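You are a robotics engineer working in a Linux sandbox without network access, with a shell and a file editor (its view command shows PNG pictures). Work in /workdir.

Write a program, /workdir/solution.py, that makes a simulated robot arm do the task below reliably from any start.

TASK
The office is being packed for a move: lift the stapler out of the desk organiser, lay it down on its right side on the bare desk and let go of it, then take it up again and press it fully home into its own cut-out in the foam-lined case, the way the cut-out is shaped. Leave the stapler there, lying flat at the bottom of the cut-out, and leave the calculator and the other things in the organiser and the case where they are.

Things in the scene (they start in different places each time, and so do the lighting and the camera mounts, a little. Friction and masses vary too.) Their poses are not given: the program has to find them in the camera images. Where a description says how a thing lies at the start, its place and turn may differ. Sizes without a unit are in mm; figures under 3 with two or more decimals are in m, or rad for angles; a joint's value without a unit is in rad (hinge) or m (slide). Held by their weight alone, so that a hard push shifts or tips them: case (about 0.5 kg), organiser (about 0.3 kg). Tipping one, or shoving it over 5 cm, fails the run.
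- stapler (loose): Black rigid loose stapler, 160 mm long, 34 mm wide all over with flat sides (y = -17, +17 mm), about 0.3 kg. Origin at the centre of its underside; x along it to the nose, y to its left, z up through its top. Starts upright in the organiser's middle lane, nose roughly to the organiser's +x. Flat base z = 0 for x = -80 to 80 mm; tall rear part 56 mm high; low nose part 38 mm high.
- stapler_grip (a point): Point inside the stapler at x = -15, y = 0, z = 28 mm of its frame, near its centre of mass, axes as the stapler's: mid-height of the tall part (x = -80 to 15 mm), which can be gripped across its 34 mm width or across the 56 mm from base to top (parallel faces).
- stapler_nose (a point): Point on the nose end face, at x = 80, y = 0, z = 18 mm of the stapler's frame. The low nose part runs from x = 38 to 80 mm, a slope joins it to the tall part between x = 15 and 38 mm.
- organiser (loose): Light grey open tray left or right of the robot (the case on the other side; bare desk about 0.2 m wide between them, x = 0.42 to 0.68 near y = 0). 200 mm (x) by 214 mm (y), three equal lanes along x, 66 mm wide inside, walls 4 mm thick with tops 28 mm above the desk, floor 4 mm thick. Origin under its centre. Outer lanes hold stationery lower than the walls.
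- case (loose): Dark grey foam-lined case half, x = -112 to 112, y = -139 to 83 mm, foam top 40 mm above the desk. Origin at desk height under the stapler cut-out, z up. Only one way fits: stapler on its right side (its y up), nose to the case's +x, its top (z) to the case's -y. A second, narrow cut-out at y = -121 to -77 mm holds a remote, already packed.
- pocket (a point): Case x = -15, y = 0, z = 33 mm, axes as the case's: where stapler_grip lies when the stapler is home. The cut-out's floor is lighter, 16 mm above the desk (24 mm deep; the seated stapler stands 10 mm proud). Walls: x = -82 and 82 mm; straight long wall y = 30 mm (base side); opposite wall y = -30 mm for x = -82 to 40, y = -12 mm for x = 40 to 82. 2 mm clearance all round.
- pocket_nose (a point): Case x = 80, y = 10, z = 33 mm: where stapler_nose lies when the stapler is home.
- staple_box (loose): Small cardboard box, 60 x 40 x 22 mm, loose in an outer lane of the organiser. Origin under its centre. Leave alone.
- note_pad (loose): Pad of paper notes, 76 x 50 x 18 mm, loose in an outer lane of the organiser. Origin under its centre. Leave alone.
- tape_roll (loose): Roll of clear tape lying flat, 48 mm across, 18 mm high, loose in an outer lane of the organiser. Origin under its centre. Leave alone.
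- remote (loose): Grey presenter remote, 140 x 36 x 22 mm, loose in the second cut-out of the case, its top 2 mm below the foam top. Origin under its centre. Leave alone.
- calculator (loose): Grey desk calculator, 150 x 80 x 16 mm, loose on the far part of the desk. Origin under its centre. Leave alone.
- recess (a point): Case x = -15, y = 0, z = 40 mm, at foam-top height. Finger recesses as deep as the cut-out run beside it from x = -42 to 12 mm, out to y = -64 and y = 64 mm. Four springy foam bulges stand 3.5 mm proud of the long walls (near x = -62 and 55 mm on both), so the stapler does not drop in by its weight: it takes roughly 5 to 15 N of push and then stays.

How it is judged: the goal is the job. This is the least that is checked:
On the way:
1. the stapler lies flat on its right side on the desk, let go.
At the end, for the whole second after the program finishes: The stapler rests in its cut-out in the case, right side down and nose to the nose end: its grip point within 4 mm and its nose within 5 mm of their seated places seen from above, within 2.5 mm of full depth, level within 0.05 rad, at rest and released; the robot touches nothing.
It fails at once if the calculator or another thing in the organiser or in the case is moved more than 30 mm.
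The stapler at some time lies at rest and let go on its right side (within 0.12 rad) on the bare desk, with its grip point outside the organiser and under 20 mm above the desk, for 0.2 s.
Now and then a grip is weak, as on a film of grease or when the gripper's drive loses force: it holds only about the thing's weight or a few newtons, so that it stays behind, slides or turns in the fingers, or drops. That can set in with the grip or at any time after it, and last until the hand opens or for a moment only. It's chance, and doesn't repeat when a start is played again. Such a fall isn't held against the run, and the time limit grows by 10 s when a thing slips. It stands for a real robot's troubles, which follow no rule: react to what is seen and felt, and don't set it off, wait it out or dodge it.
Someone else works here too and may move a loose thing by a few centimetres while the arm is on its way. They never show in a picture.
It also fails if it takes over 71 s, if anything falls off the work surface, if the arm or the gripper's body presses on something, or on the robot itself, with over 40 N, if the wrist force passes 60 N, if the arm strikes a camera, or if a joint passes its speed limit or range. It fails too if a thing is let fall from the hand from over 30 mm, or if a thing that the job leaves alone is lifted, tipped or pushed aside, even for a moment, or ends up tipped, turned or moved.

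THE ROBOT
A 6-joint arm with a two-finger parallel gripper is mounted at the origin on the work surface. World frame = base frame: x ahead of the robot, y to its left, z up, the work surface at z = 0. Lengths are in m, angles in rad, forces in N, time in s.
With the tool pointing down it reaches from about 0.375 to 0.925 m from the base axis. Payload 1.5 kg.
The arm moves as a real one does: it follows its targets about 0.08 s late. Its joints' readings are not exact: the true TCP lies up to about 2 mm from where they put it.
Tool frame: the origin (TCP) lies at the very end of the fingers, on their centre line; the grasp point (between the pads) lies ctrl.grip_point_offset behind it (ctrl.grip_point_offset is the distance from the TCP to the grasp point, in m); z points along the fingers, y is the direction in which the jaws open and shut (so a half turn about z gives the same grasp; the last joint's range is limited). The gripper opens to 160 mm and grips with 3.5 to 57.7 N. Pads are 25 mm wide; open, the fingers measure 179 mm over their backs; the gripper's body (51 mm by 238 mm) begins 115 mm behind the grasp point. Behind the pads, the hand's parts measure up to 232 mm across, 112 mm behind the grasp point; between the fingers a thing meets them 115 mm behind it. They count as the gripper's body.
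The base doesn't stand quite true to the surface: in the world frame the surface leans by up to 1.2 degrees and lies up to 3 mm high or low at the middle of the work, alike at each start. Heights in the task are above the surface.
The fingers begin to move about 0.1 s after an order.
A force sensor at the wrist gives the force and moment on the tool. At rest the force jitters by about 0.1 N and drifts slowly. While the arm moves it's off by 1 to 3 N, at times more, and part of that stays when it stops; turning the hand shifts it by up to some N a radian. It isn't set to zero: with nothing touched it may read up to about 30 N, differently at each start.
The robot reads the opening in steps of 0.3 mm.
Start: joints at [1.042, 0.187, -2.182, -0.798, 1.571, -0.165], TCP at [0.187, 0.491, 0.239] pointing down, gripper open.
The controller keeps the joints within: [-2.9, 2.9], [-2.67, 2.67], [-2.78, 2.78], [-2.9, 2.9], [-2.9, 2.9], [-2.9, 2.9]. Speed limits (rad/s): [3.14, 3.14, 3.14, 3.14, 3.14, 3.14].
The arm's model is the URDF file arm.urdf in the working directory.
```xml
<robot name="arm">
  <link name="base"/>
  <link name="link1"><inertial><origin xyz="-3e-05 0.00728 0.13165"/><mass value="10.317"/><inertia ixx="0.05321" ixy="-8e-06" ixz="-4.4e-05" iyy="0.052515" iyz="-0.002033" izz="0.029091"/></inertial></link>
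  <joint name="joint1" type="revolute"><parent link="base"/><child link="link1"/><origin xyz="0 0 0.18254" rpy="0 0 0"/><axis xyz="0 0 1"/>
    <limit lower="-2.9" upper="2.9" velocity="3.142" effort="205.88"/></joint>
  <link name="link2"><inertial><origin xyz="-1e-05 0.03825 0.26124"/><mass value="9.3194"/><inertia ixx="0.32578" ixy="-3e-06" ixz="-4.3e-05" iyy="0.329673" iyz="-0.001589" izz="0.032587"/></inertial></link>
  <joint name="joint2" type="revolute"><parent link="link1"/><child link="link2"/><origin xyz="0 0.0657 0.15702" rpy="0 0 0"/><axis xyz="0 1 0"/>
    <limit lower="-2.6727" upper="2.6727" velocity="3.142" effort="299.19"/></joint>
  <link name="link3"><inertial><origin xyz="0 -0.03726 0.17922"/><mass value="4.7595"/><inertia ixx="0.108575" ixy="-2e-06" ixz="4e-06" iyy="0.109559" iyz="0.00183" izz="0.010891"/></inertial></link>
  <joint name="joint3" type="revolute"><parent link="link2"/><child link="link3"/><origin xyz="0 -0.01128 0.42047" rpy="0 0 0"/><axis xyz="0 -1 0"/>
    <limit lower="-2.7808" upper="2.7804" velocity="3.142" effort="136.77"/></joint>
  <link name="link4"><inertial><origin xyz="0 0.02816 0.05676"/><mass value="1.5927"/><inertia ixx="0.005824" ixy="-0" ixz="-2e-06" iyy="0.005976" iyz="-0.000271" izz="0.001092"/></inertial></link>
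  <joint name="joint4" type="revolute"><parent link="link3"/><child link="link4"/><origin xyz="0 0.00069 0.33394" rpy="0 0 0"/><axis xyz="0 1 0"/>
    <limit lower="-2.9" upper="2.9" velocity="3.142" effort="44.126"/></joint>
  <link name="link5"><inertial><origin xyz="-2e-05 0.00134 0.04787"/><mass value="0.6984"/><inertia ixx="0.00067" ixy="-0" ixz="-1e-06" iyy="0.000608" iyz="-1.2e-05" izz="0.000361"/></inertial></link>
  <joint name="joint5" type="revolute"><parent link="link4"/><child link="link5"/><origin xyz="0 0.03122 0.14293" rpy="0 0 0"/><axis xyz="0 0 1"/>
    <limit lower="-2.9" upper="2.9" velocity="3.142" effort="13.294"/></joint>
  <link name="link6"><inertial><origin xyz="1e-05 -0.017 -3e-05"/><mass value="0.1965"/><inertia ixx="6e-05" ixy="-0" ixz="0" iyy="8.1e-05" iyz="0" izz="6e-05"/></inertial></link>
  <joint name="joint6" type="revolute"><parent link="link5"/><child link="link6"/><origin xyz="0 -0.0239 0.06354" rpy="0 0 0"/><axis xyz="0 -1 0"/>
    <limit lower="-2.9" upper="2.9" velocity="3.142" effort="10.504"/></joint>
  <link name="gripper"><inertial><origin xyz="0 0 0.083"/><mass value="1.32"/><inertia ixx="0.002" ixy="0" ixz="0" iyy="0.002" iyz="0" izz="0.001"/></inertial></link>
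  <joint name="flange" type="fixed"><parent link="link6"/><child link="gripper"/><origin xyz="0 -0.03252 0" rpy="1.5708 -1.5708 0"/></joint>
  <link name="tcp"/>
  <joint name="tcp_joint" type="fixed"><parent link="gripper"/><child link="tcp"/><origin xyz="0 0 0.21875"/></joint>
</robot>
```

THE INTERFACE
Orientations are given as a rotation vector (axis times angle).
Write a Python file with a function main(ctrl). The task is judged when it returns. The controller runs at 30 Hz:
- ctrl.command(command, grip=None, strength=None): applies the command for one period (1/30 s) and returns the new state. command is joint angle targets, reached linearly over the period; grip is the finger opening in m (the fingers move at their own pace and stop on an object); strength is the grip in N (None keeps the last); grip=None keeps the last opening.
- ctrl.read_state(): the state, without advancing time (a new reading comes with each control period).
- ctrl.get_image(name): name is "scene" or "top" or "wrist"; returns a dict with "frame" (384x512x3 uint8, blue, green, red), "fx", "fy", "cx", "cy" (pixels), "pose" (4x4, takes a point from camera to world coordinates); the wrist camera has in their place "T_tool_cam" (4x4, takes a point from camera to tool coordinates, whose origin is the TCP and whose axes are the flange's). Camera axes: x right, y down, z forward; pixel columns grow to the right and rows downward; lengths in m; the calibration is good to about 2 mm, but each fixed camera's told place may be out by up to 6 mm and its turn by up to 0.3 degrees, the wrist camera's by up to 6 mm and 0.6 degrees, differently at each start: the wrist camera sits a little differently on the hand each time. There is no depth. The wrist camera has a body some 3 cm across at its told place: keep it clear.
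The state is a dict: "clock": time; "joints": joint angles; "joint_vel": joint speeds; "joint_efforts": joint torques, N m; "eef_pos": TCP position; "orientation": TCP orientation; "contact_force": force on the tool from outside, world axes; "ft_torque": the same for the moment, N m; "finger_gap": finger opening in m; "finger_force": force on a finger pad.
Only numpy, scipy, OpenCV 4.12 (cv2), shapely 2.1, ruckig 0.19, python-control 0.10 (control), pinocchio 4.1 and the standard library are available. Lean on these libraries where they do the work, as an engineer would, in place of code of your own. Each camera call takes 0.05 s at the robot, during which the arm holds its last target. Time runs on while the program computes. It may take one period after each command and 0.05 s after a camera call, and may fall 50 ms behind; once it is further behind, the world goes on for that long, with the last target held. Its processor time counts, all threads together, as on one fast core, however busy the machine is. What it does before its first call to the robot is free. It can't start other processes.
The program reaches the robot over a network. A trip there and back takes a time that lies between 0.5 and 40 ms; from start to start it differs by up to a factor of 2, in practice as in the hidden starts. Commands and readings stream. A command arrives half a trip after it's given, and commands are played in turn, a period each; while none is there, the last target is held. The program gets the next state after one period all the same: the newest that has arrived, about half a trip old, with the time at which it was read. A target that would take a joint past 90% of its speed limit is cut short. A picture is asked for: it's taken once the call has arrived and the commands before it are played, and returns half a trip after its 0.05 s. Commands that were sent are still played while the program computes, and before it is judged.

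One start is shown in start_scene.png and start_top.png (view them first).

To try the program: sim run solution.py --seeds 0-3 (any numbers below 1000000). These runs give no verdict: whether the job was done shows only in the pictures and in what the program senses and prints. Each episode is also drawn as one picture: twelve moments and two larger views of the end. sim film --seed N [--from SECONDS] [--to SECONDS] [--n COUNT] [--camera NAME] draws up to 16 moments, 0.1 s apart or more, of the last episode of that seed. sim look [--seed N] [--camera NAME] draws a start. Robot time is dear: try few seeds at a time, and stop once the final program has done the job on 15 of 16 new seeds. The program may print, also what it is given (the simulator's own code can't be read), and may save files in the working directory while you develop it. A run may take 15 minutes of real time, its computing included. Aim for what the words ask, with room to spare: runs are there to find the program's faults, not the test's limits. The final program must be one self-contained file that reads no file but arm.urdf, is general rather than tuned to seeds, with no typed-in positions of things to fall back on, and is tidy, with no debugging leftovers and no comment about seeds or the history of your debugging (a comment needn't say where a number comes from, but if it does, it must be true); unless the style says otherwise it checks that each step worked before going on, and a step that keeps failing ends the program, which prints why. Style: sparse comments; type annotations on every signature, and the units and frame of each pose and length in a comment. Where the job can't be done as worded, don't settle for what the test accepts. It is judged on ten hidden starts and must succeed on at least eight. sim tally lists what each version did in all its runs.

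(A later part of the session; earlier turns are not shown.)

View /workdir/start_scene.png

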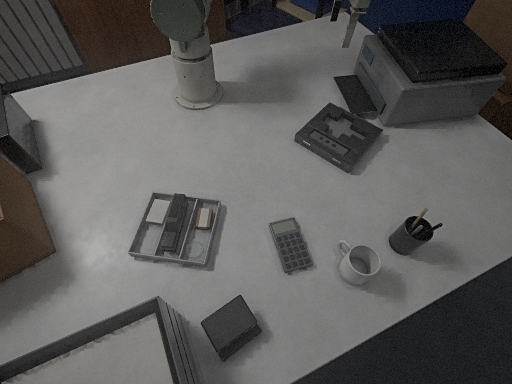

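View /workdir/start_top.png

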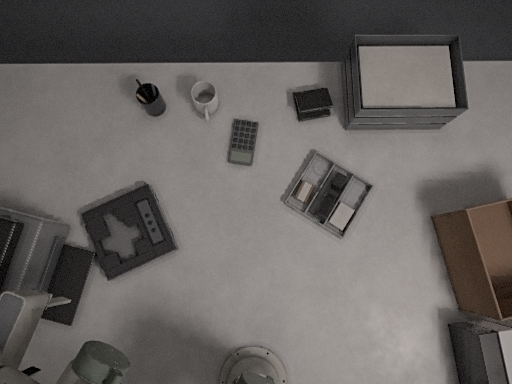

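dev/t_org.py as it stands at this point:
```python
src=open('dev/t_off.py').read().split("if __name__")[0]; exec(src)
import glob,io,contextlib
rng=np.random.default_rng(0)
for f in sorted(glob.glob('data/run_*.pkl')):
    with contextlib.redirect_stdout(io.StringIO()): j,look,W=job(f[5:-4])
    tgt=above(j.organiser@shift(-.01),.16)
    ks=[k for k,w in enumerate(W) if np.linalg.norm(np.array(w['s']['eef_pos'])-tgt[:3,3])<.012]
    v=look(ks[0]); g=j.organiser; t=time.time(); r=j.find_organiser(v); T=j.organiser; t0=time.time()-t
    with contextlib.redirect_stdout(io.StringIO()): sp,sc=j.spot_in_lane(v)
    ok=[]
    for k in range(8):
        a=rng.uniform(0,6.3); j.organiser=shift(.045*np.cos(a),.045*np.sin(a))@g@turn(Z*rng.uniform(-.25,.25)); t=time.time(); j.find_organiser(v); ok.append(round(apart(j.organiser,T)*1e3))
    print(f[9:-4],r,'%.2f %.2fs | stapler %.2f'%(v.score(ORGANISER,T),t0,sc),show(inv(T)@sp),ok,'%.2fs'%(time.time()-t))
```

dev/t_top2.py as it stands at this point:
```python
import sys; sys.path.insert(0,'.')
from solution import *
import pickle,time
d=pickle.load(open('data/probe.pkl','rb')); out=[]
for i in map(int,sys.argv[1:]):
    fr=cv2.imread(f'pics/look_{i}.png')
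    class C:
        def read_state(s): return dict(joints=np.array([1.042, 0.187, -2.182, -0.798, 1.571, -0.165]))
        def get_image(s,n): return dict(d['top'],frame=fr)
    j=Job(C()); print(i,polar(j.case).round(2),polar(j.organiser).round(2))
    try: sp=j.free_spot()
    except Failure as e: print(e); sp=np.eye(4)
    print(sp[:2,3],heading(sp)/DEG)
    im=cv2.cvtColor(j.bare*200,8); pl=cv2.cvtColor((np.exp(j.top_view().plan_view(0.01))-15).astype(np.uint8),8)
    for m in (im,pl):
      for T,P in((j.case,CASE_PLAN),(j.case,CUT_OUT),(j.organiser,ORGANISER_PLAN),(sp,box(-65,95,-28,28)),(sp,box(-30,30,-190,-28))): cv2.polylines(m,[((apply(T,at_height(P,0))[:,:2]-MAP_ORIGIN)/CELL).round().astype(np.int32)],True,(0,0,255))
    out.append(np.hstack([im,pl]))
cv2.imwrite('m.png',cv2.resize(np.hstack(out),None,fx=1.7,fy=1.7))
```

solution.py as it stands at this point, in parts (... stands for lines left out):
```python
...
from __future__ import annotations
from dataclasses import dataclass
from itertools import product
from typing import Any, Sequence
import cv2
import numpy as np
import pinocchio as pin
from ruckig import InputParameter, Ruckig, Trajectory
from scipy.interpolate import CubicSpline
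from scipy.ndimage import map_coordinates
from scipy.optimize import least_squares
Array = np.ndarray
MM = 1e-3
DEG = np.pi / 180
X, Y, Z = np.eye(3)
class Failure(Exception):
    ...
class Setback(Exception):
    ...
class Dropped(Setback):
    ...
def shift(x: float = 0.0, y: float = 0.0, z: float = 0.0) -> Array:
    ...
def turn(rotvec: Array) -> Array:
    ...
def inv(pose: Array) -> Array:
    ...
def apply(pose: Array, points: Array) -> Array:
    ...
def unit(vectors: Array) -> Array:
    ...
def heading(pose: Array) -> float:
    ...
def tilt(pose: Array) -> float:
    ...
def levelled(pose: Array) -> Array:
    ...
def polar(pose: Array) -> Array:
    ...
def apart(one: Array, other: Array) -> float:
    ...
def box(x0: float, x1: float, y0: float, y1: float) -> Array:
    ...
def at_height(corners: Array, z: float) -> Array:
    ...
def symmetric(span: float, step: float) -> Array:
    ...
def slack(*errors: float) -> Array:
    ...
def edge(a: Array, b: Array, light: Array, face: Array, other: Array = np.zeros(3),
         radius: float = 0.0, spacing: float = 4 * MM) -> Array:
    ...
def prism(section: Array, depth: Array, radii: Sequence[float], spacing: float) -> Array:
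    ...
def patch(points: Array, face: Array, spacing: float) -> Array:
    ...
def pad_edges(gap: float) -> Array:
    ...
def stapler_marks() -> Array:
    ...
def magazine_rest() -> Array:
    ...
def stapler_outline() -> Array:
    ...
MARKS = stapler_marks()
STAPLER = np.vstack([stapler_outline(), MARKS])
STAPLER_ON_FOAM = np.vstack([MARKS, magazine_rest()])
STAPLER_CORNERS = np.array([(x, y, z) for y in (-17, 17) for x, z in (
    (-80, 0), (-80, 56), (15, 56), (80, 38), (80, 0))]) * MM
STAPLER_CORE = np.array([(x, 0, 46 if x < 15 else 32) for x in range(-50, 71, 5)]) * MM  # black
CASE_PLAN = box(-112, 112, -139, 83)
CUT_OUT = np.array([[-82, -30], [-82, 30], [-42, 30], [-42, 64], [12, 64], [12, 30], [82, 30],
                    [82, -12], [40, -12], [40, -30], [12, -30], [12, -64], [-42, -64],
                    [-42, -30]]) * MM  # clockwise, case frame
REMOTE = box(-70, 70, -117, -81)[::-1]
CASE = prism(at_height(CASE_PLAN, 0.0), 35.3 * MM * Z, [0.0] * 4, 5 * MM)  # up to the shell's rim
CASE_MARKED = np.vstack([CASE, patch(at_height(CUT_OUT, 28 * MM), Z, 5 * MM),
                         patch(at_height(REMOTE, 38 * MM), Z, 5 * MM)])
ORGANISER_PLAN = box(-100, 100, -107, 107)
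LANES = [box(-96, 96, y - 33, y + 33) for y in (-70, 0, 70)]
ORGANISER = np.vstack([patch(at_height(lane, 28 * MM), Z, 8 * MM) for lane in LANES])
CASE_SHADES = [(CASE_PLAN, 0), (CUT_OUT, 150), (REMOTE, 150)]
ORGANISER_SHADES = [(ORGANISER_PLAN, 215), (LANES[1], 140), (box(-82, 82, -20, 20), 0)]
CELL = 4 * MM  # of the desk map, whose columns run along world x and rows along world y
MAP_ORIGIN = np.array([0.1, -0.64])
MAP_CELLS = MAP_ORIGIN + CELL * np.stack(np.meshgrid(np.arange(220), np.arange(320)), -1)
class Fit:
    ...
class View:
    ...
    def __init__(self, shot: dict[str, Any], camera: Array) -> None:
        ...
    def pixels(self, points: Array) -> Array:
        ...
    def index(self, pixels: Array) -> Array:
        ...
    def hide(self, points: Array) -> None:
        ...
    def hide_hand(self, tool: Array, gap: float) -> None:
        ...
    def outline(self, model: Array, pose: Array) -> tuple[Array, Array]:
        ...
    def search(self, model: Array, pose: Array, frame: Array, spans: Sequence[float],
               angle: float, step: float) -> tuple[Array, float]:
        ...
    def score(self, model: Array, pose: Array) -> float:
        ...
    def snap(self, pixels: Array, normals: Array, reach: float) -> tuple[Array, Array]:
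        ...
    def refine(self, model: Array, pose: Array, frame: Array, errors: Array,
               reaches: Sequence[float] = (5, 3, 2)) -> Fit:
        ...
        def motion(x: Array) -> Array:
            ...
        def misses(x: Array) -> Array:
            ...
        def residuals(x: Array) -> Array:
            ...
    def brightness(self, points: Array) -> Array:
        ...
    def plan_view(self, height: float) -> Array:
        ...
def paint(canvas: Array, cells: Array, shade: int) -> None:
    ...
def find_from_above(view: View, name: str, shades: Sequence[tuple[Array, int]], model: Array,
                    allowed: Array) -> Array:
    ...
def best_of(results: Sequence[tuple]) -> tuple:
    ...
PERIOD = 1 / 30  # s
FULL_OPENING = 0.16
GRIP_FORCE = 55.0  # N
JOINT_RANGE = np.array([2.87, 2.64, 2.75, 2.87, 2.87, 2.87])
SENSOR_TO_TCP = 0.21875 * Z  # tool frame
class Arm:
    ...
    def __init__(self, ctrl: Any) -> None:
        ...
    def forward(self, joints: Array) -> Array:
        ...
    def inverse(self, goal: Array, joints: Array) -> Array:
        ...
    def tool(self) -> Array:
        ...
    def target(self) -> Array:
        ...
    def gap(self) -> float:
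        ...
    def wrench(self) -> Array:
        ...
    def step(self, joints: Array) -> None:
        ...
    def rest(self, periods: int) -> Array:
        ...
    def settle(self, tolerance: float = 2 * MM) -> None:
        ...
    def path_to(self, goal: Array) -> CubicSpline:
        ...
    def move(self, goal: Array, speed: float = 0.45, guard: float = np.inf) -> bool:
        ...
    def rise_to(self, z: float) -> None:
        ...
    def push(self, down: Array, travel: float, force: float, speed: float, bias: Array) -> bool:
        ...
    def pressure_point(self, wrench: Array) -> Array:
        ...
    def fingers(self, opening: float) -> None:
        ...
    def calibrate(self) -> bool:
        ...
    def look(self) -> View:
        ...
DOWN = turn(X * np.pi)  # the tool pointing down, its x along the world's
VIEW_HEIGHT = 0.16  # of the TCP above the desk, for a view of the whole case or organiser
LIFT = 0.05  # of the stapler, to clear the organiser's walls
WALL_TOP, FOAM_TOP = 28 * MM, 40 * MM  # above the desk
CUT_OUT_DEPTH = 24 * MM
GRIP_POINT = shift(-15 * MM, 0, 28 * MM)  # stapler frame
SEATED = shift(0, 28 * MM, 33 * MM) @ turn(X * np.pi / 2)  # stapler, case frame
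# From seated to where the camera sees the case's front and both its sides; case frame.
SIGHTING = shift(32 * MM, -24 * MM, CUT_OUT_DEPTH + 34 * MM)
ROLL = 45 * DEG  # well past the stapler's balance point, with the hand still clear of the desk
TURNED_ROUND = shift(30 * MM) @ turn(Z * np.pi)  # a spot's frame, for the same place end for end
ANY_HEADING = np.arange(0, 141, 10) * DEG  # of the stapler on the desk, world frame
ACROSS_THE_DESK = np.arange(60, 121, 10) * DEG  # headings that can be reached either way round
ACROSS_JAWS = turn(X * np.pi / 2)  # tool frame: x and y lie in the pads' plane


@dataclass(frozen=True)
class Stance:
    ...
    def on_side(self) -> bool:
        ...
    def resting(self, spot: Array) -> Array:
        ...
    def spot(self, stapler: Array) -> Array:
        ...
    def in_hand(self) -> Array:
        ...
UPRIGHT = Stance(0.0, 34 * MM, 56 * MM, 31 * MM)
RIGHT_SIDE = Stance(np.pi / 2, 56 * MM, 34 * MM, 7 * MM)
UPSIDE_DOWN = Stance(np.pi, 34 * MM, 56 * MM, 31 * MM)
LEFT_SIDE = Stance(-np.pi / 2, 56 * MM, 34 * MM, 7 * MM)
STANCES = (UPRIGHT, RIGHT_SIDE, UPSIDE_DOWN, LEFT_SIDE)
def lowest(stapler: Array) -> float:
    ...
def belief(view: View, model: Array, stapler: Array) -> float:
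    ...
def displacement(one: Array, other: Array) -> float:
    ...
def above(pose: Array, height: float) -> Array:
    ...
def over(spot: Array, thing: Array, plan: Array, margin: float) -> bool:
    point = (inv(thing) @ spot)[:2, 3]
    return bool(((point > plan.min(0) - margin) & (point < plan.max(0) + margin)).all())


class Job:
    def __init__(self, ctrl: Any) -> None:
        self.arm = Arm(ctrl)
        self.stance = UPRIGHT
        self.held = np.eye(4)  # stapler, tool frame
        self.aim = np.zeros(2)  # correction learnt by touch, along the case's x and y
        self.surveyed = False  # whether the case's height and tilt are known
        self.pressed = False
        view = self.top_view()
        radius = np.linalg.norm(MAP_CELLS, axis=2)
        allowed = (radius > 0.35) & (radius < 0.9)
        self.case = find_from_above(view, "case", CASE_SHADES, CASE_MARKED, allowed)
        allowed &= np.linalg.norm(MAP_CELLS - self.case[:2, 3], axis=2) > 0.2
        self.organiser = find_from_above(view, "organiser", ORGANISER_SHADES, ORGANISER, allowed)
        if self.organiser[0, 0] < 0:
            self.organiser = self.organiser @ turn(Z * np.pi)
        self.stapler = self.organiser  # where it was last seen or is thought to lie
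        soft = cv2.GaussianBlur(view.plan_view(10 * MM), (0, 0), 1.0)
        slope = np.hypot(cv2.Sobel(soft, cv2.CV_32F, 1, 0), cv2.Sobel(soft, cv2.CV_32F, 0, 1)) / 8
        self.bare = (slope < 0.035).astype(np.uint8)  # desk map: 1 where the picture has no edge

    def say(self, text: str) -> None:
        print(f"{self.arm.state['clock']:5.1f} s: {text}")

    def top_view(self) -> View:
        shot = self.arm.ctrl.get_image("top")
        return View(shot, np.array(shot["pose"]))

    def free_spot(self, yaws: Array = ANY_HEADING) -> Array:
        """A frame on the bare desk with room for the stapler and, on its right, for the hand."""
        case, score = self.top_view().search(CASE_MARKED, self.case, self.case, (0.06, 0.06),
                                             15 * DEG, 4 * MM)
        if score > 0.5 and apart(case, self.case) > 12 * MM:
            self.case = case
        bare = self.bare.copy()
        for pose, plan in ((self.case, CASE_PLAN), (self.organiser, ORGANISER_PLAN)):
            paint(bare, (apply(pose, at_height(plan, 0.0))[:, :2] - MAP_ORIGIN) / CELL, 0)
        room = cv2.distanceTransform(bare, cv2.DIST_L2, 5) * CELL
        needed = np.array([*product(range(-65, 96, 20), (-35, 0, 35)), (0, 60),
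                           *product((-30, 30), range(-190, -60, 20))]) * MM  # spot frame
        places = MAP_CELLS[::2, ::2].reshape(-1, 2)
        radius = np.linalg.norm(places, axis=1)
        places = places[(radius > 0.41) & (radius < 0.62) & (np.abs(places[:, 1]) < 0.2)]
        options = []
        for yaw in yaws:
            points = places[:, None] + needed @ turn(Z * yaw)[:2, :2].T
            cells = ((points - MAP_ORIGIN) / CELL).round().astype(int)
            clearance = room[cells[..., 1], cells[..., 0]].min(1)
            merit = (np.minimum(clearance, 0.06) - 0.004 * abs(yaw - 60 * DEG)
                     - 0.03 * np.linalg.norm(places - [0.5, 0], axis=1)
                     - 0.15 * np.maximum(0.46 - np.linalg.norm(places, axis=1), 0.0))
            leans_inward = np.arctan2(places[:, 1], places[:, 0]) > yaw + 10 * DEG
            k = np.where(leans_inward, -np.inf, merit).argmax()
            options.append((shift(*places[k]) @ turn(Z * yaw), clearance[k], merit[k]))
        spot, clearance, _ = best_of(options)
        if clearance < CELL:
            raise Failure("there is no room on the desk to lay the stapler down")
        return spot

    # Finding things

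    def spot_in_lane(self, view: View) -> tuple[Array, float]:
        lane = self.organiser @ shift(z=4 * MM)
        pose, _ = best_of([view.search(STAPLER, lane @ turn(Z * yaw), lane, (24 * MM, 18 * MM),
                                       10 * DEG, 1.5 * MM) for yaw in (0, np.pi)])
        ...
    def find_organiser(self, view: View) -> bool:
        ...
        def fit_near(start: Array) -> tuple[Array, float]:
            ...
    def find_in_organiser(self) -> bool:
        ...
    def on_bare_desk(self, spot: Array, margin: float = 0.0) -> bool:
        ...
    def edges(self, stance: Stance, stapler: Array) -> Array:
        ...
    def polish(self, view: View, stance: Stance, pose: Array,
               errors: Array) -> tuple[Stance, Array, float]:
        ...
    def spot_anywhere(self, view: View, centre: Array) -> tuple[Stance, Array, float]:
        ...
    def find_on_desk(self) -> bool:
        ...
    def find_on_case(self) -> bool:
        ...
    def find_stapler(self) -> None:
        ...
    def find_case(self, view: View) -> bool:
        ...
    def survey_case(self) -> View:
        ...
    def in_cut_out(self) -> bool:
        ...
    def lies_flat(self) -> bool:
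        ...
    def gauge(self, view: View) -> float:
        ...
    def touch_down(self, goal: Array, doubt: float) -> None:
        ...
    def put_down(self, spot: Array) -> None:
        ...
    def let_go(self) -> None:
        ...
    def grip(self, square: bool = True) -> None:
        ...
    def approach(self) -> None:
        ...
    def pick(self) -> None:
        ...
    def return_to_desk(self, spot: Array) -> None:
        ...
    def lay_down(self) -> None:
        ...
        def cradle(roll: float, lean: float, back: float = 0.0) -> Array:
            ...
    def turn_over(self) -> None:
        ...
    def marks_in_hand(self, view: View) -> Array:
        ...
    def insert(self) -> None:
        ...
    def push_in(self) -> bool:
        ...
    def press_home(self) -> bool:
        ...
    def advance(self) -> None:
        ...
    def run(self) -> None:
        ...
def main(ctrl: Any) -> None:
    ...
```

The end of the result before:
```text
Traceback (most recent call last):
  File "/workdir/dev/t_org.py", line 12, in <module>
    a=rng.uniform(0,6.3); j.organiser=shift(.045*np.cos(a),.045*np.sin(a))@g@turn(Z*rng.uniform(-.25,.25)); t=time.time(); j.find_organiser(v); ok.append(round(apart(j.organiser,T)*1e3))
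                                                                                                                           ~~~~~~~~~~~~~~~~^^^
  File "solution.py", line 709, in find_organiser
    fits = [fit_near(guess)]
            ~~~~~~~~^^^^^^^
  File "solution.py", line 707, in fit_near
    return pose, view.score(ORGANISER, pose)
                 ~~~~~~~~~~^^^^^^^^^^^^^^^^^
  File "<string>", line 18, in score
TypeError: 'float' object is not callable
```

```bash
cd /workdir && sed -i 's/sp,sc=j.spot/sp,scc=j.spot/; s/,t0,sc)/,t0,scc)/' dev/t_org.py && python3 dev/t_org.py
```

```text
1242 True 0.83 0.06s | stapler 0.74 1.3 6.0 4.0 0.1 0.2 -0.3 [0, 0, 0, 0, 0, 0, 0, 0] 0.52s
3998 True 0.85 0.05s | stapler 0.67 -9.3 -1.8 4.2 0.0 0.2 -0.5 [0, 0, 0, 0, 0, 0, 0, 0] 0.53s
4595 True 0.89 0.05s | stapler 0.75 11.3 -4.0 3.5 -0.4 0.1 -3.4 [0, 0, 0, 0, 0, 0, 0, 0] 0.50s
50 True 0.89 0.05s | stapler 0.73 -0.2 -4.2 3.9 0.0 0.1 -2.4 [0, 0, 0, 0, 0, 0, 0, 0] 0.48s
565 True 0.87 0.05s | stapler 0.83 12.1 2.4 3.6 -0.1 0.1 -0.6 [0, 0, 0, 0, 0, 0, 0, 0] 0.52s
6391 True 0.88 0.05s | stapler 0.85 10.9 4.6 3.9 -0.0 0.1 0.6 [0, 0, 0, 0, 0, 0, 0, 0] 0.46s
6462 True 0.90 0.05s | stapler 0.86 3.1 -2.3 3.6 0.0 0.1 1.4 [0, 0, 0, 0, 0, 0, 0, 0] 0.49s
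6716 True 0.85 0.05s | stapler 0.50 -7.4 7.4 4.6 -0.0 0.2 1.0 [0, 0, 0, 0, 0, 0, 0, 0] 0.48s
6967 True 0.87 0.05s | stapler 0.61 11.0 4.4 4.9 0.0 -0.0 0.5 [0, 0, 0, 0, 0, 0, 0, 0] 0.51s
7419 True 0.87 0.05s | stapler 0.84 -8.9 -7.2 3.3 0.0 0.1 -3.9 [0, 0, 0, 0, 0, 0, 0, 0] 0.51s
774 True 0.85 0.05s | stapler 0.63 1.2 3.7 4.7 0.0 0.1 1.2 [0, 0, 0, 0, 0, 0, 0, 0] 0.50s
7957 True 0.89 0.05s | stapler 0.85 -1.7 -3.1 3.9 0.0 -0.0 -2.0 [0, 0, 0, 0, 0, 0, 0, 0] 0.51s
8147 True 0.88 0.06s | stapler 0.61 7.8 -7.8 3.7 0.0 0.2 -3.1 [0, 0, 0, 0, 0, 0, 0, 0] 0.52s
8703 True 0.87 0.05s | stapler 0.91 -11.1 3.8 3.9 0.0 0.1 -1.3 [0, 0, 0, 0, 0, 0, 0, 0] 0.54s
9905 True 0.89 0.05s | stapler 0.66 3.9 0.5 4.1 -0.0 0.1 -0.7 [0, 0, 0, 0, 0, 0, 0, 0] 0.52s
9920 True 0.87 0.06s | stapler 0.49 -1.8 -0.4 4.2 0.0 0.2 -3.8 [0, 0, 0, 0, 0, 0, 0, 0] 0.52s
```

```bash
cd /workdir && cat > /tmp/e.py <<'EOF'
exec(open('dev/ed.py').read())
rep('''        self.bare = (slope < 0.035).astype(np.uint8)  # desk map: 1 where the picture has no edge
''','''        # Desk map: 1 where the picture has no edge, or only those of the case and the organiser.
        self.bare = (slope < 0.035) | (self.distance_to_trays() < 20 * MM)
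''')
between('    def free_spot(self','    # Finding things','''    def distance_to_trays(self) -> Array:
        """Desk map of the distance to the case or the organiser, negative within them."""
        distances = []
        for pose, plan in ((self.case, CASE_PLAN), (self.organiser, ORGANISER_PLAN)):
            local = (MAP_CELLS - pose[:2, 3]) @ levelled(pose)[:2, :2]
            beyond = np.maximum(plan.min(0) - local, local - plan.max(0))
            distances.append(np.linalg.norm(beyond.clip(0), axis=2) + beyond.max(2).clip(max=0))
        return np.minimum(*distances)

    def free_spot(self, yaws: Array = ANY_HEADING) -> Array:
        """A frame on the bare desk with room for the stapler and, on its right, for the hand."""
        case, score = self.top_view().search(CASE_MARKED, self.case, self.case, (0.06, 0.06),
                                             15 * DEG, 4 * MM)
        if score > 0.5 and apart(case, self.case) > 12 * MM:
            self.case = case
        room = np.minimum(cv2.distanceTransform(self.bare.astype(np.uint8), cv2.DIST_L2, 5) * CELL,
                          self.distance_to_trays())
        needed = np.array([*product(range(-65, 96, 16), (-35, 0, 35)), (0, 60),
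                           *product((-30, 30), range(-190, -60, 20))]) * MM  # spot frame
        places = MAP_CELLS[::2, ::2].reshape(-1, 2)
        radius = np.linalg.norm(places, axis=1)
        places = places[(radius > 0.41) & (radius < 0.62) & (np.abs(places[:, 1]) < 0.3)]
        awkward = (0.03 * np.linalg.norm(places - [0.5, 0], axis=1)
                   + 0.15 * np.maximum(0.46 - np.linalg.norm(places, axis=1), 0.0))
        options = []
        for yaw in yaws:
            points = places[:, None] + needed @ turn(Z * yaw)[:2, :2].T
            cells = ((points - MAP_ORIGIN) / CELL).round().astype(int)
            clearance = room[cells[..., 1], cells[..., 0]].min(1)
            merit = (np.minimum(clearance, 0.06) + 4 * np.minimum(clearance, 0.025) - awkward
                     - 0.004 * abs(yaw - 60 * DEG))
            leans_inward = np.arctan2(places[:, 1], places[:, 0]) > yaw + 10 * DEG
            k = np.where(leans_inward, -np.inf, merit).argmax()
            options.append((shift(*places[k]) @ turn(Z * yaw), clearance[k], merit[k]))
        spot, clearance, _ = best_of(options)
        if clearance < CELL:
            raise Failure("there is no room on the desk to lay the stapler down")
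        return spot

''')
rep('ANY_HEADING = np.arange(0, 141, 10)','ANY_HEADING = np.arange(-30, 141, 10)')
save()
EOF
python3 /tmp/e.py
for i in $(seq 200 237); do sim look --seed $i --camera top >/dev/null; done; ls pics/look_* | wc -l
cat > dev/t_top2.py <<'EOF'
import sys; sys.path.insert(0,'.')
import solution as S
from solution import *
import pickle,time
d=pickle.load(open('data/probe.pkl','rb')); out=[]
bo=S.best_of; L={}
def b(r): L['r']=bo(r); return L['r']
S.best_of=b
for i in map(int,sys.argv[1:]):
    fr=cv2.imread(f'pics/look_{i}.png')
    class C:
        def read_state(s): return dict(joints=np.array([1.042, 0.187, -2.182, -0.798, 1.571, -0.165]))
        def get_image(s,n): return dict(d['top'],frame=fr)
    j=Job(C()); 
    try: j.free_spot(ACROSS_THE_DESK)
    except Failure: pass
    c2=L['r'][1]; t=time.time(); sp=j.free_spot(); t=time.time()-t; c=L['r'][1]
    g=sp@shift(y=.028,z=0)@turn(X*ROLL)@shift(.015,.017)@inv(UPRIGHT.in_hand()); az=polar(sp)[0]; q=j.arm.inverse(above(sp,.1),np.array([az,.2,-2.2,-.8,1.57,az-heading(sp)])); q=j.arm.inverse(g,q)
    print(i,sp[:2,3].round(3),round(heading(sp)/DEG),'clear %.0f / %.0f  %.2fs'%(c*1e3,c2*1e3,t),q.round(2))
    m=cv2.cvtColor((np.exp(j.top_view().plan_view(0.01))-15).astype(np.uint8),8); m[~j.bare]//=2
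    for T,P in((j.case,CASE_PLAN),(j.case,CUT_OUT),(j.organiser,ORGANISER_PLAN),(sp,box(-65,95,-28,28)),(sp,box(-30,30,-190,-28))): cv2.polylines(m,[((apply(T,at_height(P,0))[:,:2]-MAP_ORIGIN)/CELL).round().astype(np.int32)],True,(0,0,255))
    cv2.putText(m,str(i),(45,65),0,.5,(0,255,255)); out.append(m[45:275,40:])
out+=[out[0]*0]*(-len(out)%10)
cv2.imwrite('m.png',np.vstack([np.hstack(out[k:k+10]) for k in range(0,len(out),10)]))
EOF
python3 dev/t_top2.py $(seq 26 65)
```

View /workdir/m.png

```text
65
26 [0.3  0.28] 130 clear 60 / 48  0.12s [ 0.59  0.69 -1.93 -0.27  1.49 -1.65]
27 [ 0.324 -0.296] 50 clear 63 / 63  0.12s [-0.87  0.73 -1.84 -0.22  1.45 -1.69]
28 [ 0.292 -0.296] 30 clear 66 / 44  0.12s [-1.02  0.69 -1.92 -0.26  1.59 -1.55]
29 [0.556 0.04 ] 120 clear 32 / 32  0.12s [ 0.06  0.89 -1.47 -0.06  1.25 -1.91]
30 [0.532 0.056] 30 clear 39 / 25  0.13s [-0.29  0.77 -1.86 -0.43  2.08 -0.98]
31 [0.284 0.296] 130 clear 52 / 29  0.11s [ 0.63  0.69 -1.93 -0.27  1.52 -1.62]
32 [ 0.452 -0.048] 70 clear 46 / 46  0.11s [-0.31  0.74 -1.79 -0.18  1.6  -1.54]
33 [ 0.452 -0.08 ] 60 clear 61 / 61  0.12s [-0.41  0.75 -1.79 -0.18  1.65 -1.49]
34 [ 0.292 -0.296] 50 clear 61 / 40  0.12s [-0.91  0.7  -1.92 -0.27  1.42 -1.72]
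35 [ 0.492 -0.016] 50 clear 61 / 61  0.12s [-0.34  0.77 -1.76 -0.2   1.82 -1.31]
36 [ 0.364 -0.28 ] 60 clear 61 / 61  0.12s [-0.76  0.76 -1.77 -0.19  1.41 -1.74]
37 [ 0.404 -0.072] 100 clear 56 / 56  0.12s [-0.22  0.69 -1.97 -0.34  1.29 -1.86]
38 [ 0.5   -0.016] 60 clear 65 / 65  0.13s [-0.29  0.79 -1.68 -0.13  1.74 -1.4 ]
39 [ 0.452 -0.032] 70 clear 60 / 60  0.13s [-0.29  0.74 -1.8  -0.19  1.61 -1.53]
40 [ 0.404 -0.176] 100 clear 63 / 63  0.12s [-0.39  0.72 -1.94 -0.38  1.18 -1.99]
41 [0.412 0.072] 70 clear 55 / 55  0.13s [-0.13  0.68 -1.96 -0.3   1.73 -1.41]
42 [ 0.3   -0.296] 50 clear 49 / 33  0.13s [-0.9   0.71 -1.9  -0.26  1.43 -1.71]
43 [ 0.508 -0.016] 50 clear 41 / 39  0.13s [-0.33  0.79 -1.71 -0.17  1.83 -1.3 ]
44 [0.46  0.008] 110 clear 60 / 60  0.12s [-0.03  0.75 -1.8  -0.23  1.31 -1.84]
45 [0.452 0.104] 60 clear 60 / 60  0.12s [-0.12  0.72 -1.89 -0.29  1.85 -1.28]
46 [0.5 0. ] 50 clear 70 / 60  0.12s [-0.31  0.77 -1.75 -0.2   1.84 -1.29]
47 [ 0.492 -0.008] 60 clear 62 / 62  0.12s [-0.28  0.78 -1.71 -0.15  1.74 -1.4 ]
48 [ 0.468 -0.056] 70 clear 61 / 61  0.12s [-0.32  0.77 -1.73 -0.14  1.59 -1.55]
49 [ 0.58  -0.088] 50 clear 35 / 25  0.12s [-0.39  0.93 -1.36  0.04  1.79 -1.35]
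50 [0.372 0.272] 130 clear 60 / 59  0.13s [ 0.51  0.76 -1.76 -0.17  1.44 -1.7 ]
51 [ 0.564 -0.032] 140 clear 39 / 26  0.12s [ 0.02  0.85 -1.68 -0.38  1.01 -2.25]
52 [0.516 0.024] 130 clear 41 / 35  0.13s [ 0.08  0.81 -1.71 -0.26  1.15 -2.04]
53 [ 0.54  -0.024] 140 clear 20 / 18  0.13s [ 0.04  0.82 -1.76 -0.42  1.02 -2.23]
54 [0.5   0.024] 40 clear 35 / 26  0.14s [-0.32  0.75 -1.85 -0.32  1.95 -1.16]
55 [0.452 0.016] 50 clear 64 / 61  0.14s [-0.31  0.71 -1.92 -0.31  1.84 -1.29]
Traceback (most recent call last):
  File "/workdir/dev/t_top2.py", line 14, in <module>
    j=Job(C());
  File "/workdir/solution.py", line 644, in __init__
    self.organiser = find_from_above(view, "organiser", ORGANISER_SHADES, ORGANISER, allowed)
                     ~~~~~~~~~~~~~~~^^^^^^^^^^^^^^^^^^^^^^^^^^^^^^^^^^^^^^^^^^^^^^^^^^^^^^^^^
  File "/workdir/solution.py", line 378, in find_from_above
    raise Failure(f"cannot see the {name}")
solution.Failure: cannot see the organiser
```

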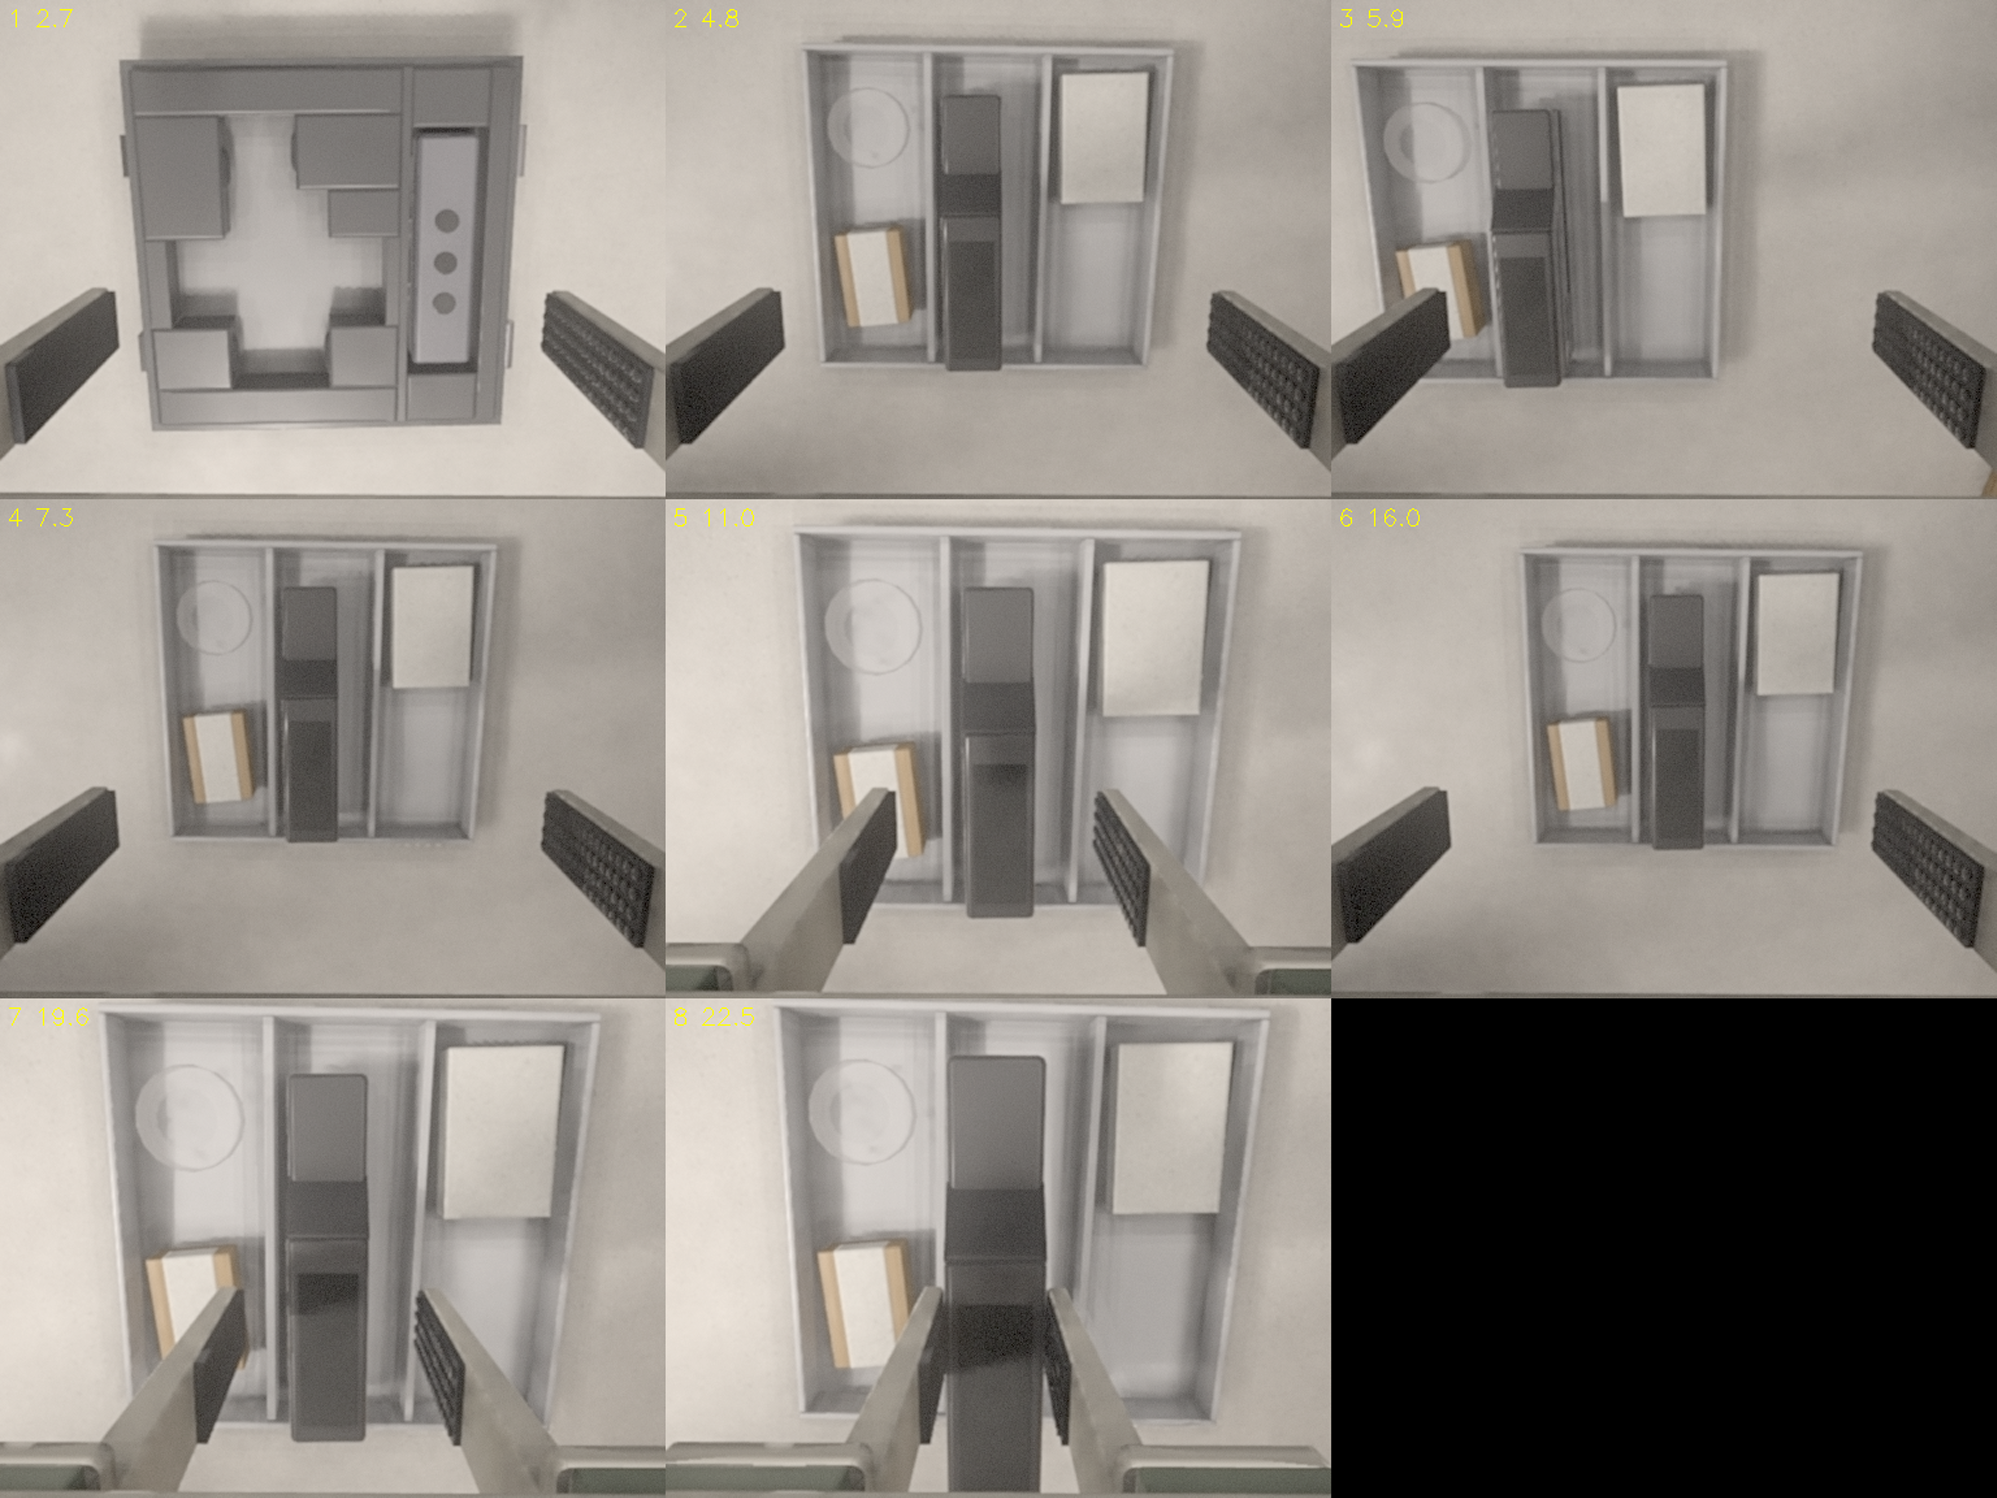

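```bash
cd /workdir && cat > dev/t_top3.py <<'EOF'
import sys; sys.path.insert(0,'.')
import solution as S
from solution import *
import pickle,time
d=pickle.load(open('data/probe.pkl','rb')); out=[]
bo=S.best_of; L=[]
def b(r):
    x=bo(r); others=[q[-1] for q in r if apart(q[0],x[0])>.03]; L.append((x[0],x[-1],max(others+[0]),[k for k,q in enumerate(r) if apart(q[0],x[0])<.008 and abs(np.sin(heading(q[0])-heading(x[0])))<.06][0])); return x
S.best_of=b
for i in [1,2,3,4,5,6]+list(range(8,66)):
    fr=cv2.imread(f'pics/look_{i}.png'); L.clear()
    class C:
        def read_state(s): return dict(joints=np.array([1.042, 0.187, -2.182, -0.798, 1.571, -0.165]))
        def get_image(s,n): return dict(d['top'],frame=fr)
    t=time.time()
    try: j=Job(C())
    except Failure as e: print(e)
    print(i,' | '.join('%s %4.0f  %.2f (%.2f) rank %d'%(p[:2,3].round(2),heading(p)/DEG,s,o,k) for p,s,o,k in L),'%.2f'%(time.time()-t))
EOF
python3 dev/t_top3.py; python3 -c "
import cv2; cv2.imwrite('m.png',cv2.resize(cv2.imread('pics/look_56.png'),None,fx=2.5,fy=2.5,interpolation=cv2.INTER_CUBIC))"
```

View /workdir/m.png

```text
1 [ 0.6 -0.2]   22  0.81 (0.54) rank 0 | [0.61 0.25]  147  0.47 (0.13) rank 0 0.60
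2 [0.44 0.22]  -22  0.75 (0.52) rank 0 | [ 0.56 -0.2 ]  155  0.62 (0.07) rank 0 0.62
3 [ 0.54 -0.36]    2  0.76 (0.53) rank 0 | [0.49 0.26]  143  0.49 (0.35) rank 0 0.58
4 [0.54 0.25]  -25  0.78 (0.56) rank 0 | [ 0.51 -0.24]  -38  0.45 (0.05) rank 0 0.58
5 [ 0.39 -0.24]  -12  0.77 (0.57) rank 0 | [0.57 0.26]  155  0.51 (0.12) rank 0 0.61
6 [0.53 0.28]   -8  0.83 (0.53) rank 0 | [ 0.46 -0.22] -180  0.43 (0.12) rank 0 0.55
8 [ 0.42 -0.2 ]  -17  0.79 (0.52) rank 0 | [0.46 0.28]   10  0.59 (0.09) rank 0 0.57
9 [0.58 0.28]   12  0.75 (0.50) rank 0 | [ 0.55 -0.28]  173  0.59 (0.09) rank 0 0.58
10 [ 0.6  -0.18]   15  0.79 (0.54) rank 2 | [0.52 0.21] -148  0.44 (0.12) rank 0 0.61
11 [0.59 0.29]  -20  0.77 (0.51) rank 0 | [ 0.45 -0.35]   18  0.52 (0.04) rank 0 0.57
12 [0.52 0.23]  -25  0.72 (0.56) rank 0 | [ 0.38 -0.38]  158  0.59 (0.08) rank 0 0.57
13 [ 0.41 -0.19]  -18  0.64 (0.49) rank 0 | [0.62 0.28]  135  0.54 (0.19) rank 0 0.59
14 [ 0.41 -0.24]  -13  0.76 (0.53) rank 0 | [0.54 0.32]  -18  0.40 (0.12) rank 0 0.57
15 [ 0.51 -0.28]   17  0.74 (0.52) rank 0 | [0.54 0.2 ]   17  0.59 (0.16) rank 12 0.58
16 [0.48 0.35]  -25  0.77 (0.51) rank 6 | [ 0.47 -0.38]  -25  0.41 (0.19) rank 0 0.59
17 [ 0.46 -0.39]   -8  0.64 (0.48) rank 0 | [0.5  0.23]   25  0.61 (0.14) rank 0 0.59
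18 [0.56 0.27]   -8  0.78 (0.47) rank 0 | [ 0.55 -0.31] -158  0.58 (0.10) rank 0 0.60
19 [ 0.57 -0.33]  -25  0.78 (0.57) rank 0 | [0.48 0.36] -175  0.60 (0.11) rank 0 0.61
20 [ 0.39 -0.23]  -22  0.59 (0.55) rank 1 | [0.53 0.25]  -25  0.52 (0.19) rank 6 0.65
21 [ 0.5  -0.27]   -2  0.66 (0.47) rank 0 | [0.48 0.2 ] -173  0.62 (0.08) rank 0 0.58
22 [0.45 0.35]  -20  0.64 (0.42) rank 0 | [ 0.58 -0.13]  178  0.54 (0.09) rank 10 0.58
23 [ 0.51 -0.25]    7  0.82 (0.56) rank 0 | [0.53 0.36]   47  0.55 (0.11) rank 12 0.59
24 [0.51 0.33]  -22  0.78 (0.52) rank 0 | [ 0.55 -0.3 ]  -27  0.36 (0.15) rank 0 0.57
25 [ 0.58 -0.22]   -2  0.79 (0.52) rank 0 | [0.48 0.18]  -52  0.52 (0.15) rank 0 0.55
26 [0.57 0.21]  -23  0.75 (0.48) rank 0 | [ 0.5  -0.21] -155  0.50 (0.11) rank 0 0.58
27 [ 0.6  -0.19]   18  0.86 (0.52) rank 0 | [0.46 0.17]   15  0.53 (0.12) rank 0 0.58
28 [0.59 0.24]  -17  0.87 (0.52) rank 0 | [ 0.56 -0.27]    5  0.44 (0.10) rank 0 0.58
29 [0.53 0.31]    2  0.85 (0.54) rank 0 | [ 0.43 -0.17]  -15  0.52 (0.10) rank 0 0.58
30 [0.5  0.34]   10  0.83 (0.50) rank 0 | [ 0.43 -0.17] -170  0.56 (0.12) rank 0 0.60
31 [0.52 0.19]  -13  0.73 (0.49) rank 0 | [ 0.49 -0.18]  175  0.55 (0.09) rank 0 0.57
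32 [0.51 0.26]  -15  0.76 (0.46) rank 0 | [ 0.42 -0.27]  172  0.58 (0.10) rank 0 0.56
33 [0.6  0.21]  -15  0.81 (0.53) rank 0 | [ 0.5  -0.35]  -23  0.65 (0.14) rank 0 0.60
34 [0.52 0.21]  -10  0.84 (0.52) rank 0 | [ 0.57 -0.26] -153  0.48 (0.10) rank 0 0.61
35 [0.46 0.33]    3  0.77 (0.52) rank 0 | [ 0.48 -0.32]  162  0.58 (0.14) rank 0 0.61
36 [0.53 0.28]    0  0.72 (0.48) rank 0 | [ 0.62 -0.15]   52  0.44 (0.15) rank 0 0.61
37 [ 0.55 -0.31]  -25  0.73 (0.46) rank 0 | [0.6  0.18]   20  0.45 (0.08) rank 0 0.60
38 [ 0.38 -0.29]    7  0.81 (0.51) rank 0 | [0.48 0.25] -163  0.51 (0.26) rank 2 0.56
39 [0.47 0.3 ]    3  0.82 (0.52) rank 0 | [ 0.57 -0.3 ]  173  0.53 (0.08) rank 0 0.60
40 [ 0.52 -0.37]   13  0.72 (0.47) rank 0 | [0.53 0.17]    5  0.54 (0.07) rank 12 0.67
41 [ 0.5  -0.15]   -8  0.80 (0.56) rank 0 | [0.57 0.31]  153  0.29 (0.11) rank 0 0.61
42 [0.43 0.22]   18  0.70 (0.50) rank 0 | [ 0.57 -0.23]  177  0.45 (0.13) rank 8 0.64
43 [0.53 0.28]   17  0.69 (0.47) rank 0 | [ 0.47 -0.27]   23  0.49 (0.17) rank 0 0.56
44 [0.59 0.35]    3  0.55 (0.39) rank 0 | [ 0.62 -0.26] -178  0.65 (0.13) rank 0 0.57
45 [0.48 0.43]    8  0.78 (0.52) rank 10 | [ 0.53 -0.28]    5  0.47 (0.16) rank 0 0.59
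46 [0.58 0.33]   15  0.45 (0.41) rank 4 | [ 0.48 -0.32]  130  0.61 (0.16) rank 0 0.61
47 [ 0.42 -0.37]   25  0.76 (0.53) rank 0 | [0.6  0.28]  -20  0.53 (0.12) rank 0 0.63
48 [ 0.49 -0.33]   20  0.64 (0.55) rank 0 | [0.51 0.24]   25  0.64 (0.09) rank 0 0.67
49 [0.45 0.18]    7  0.77 (0.50) rank 0 | [ 0.5  -0.29]  158  0.64 (0.11) rank 0 0.61
50 [ 0.51 -0.25]   18  0.80 (0.49) rank 0 | [0.62 0.18]  147  0.52 (0.11) rank 0 0.65
51 [ 0.46 -0.2 ]  -12  0.75 (0.55) rank 0 | [0.52 0.25]   23  0.43 (0.08) rank 0 0.66
52 [ 0.46 -0.15]  -20  0.70 (0.50) rank 0 | [0.46 0.27] -172  0.52 (0.06) rank 0 0.61
53 [0.51 0.26]  -17  0.78 (0.48) rank 0 | [ 0.47 -0.21]   -7  0.60 (0.10) rank 0 0.62
54 [0.46 0.27]   18  0.67 (0.50) rank 0 | [ 0.52 -0.26]  -43  0.50 (0.13) rank 0 0.71
55 [ 0.52 -0.27]   -7  0.78 (0.48) rank 0 | [0.55 0.32]   45  0.59 (0.06) rank 0 0.65
cannot see the organiser
56 [0.57 0.28]  -12  0.69 (0.47) rank 0 | [ 0.63 -0.26] -143  0.22 (0.15) rank 2 0.66
57 [0.54 0.31]  -12  0.71 (0.51) rank 0 | [ 0.57 -0.24] -167  0.51 (0.05) rank 0 0.63
58 [ 0.42 -0.19]   22  0.67 (0.59) rank 0 | [0.53 0.2 ]   27  0.55 (0.11) rank 0 0.62
59 [ 0.41 -0.25]   -7  0.78 (0.52) rank 0 | [0.57 0.27]  140  0.47 (0.11) rank 0 0.62
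60 [ 0.52 -0.21]  -13  0.77 (0.57) rank 0 | [0.52 0.18]  -33  0.61 (0.16) rank 0 0.69
61 [ 0.43 -0.21]   -5  0.83 (0.56) rank 0 | [0.42 0.37]   -5  0.49 (0.17) rank 0 0.65
62 [0.49 0.25]  -13  0.86 (0.52) rank 0 | [ 0.47 -0.27]  -37  0.48 (0.14) rank 0 0.66
63 [ 0.48 -0.2 ]  -22  0.74 (0.54) rank 0 | [0.42 0.29]   13  0.53 (0.13) rank 2 0.62
64 [ 0.48 -0.32]   12  0.83 (0.60) rank 0 | [0.63 0.25]  -22  0.54 (0.12) rank 0 0.69
65 [0.6  0.19]   13  0.69 (0.56) rank 0 | [ 0.55 -0.35]    2  0.49 (0.24) rank 2 0.68
```

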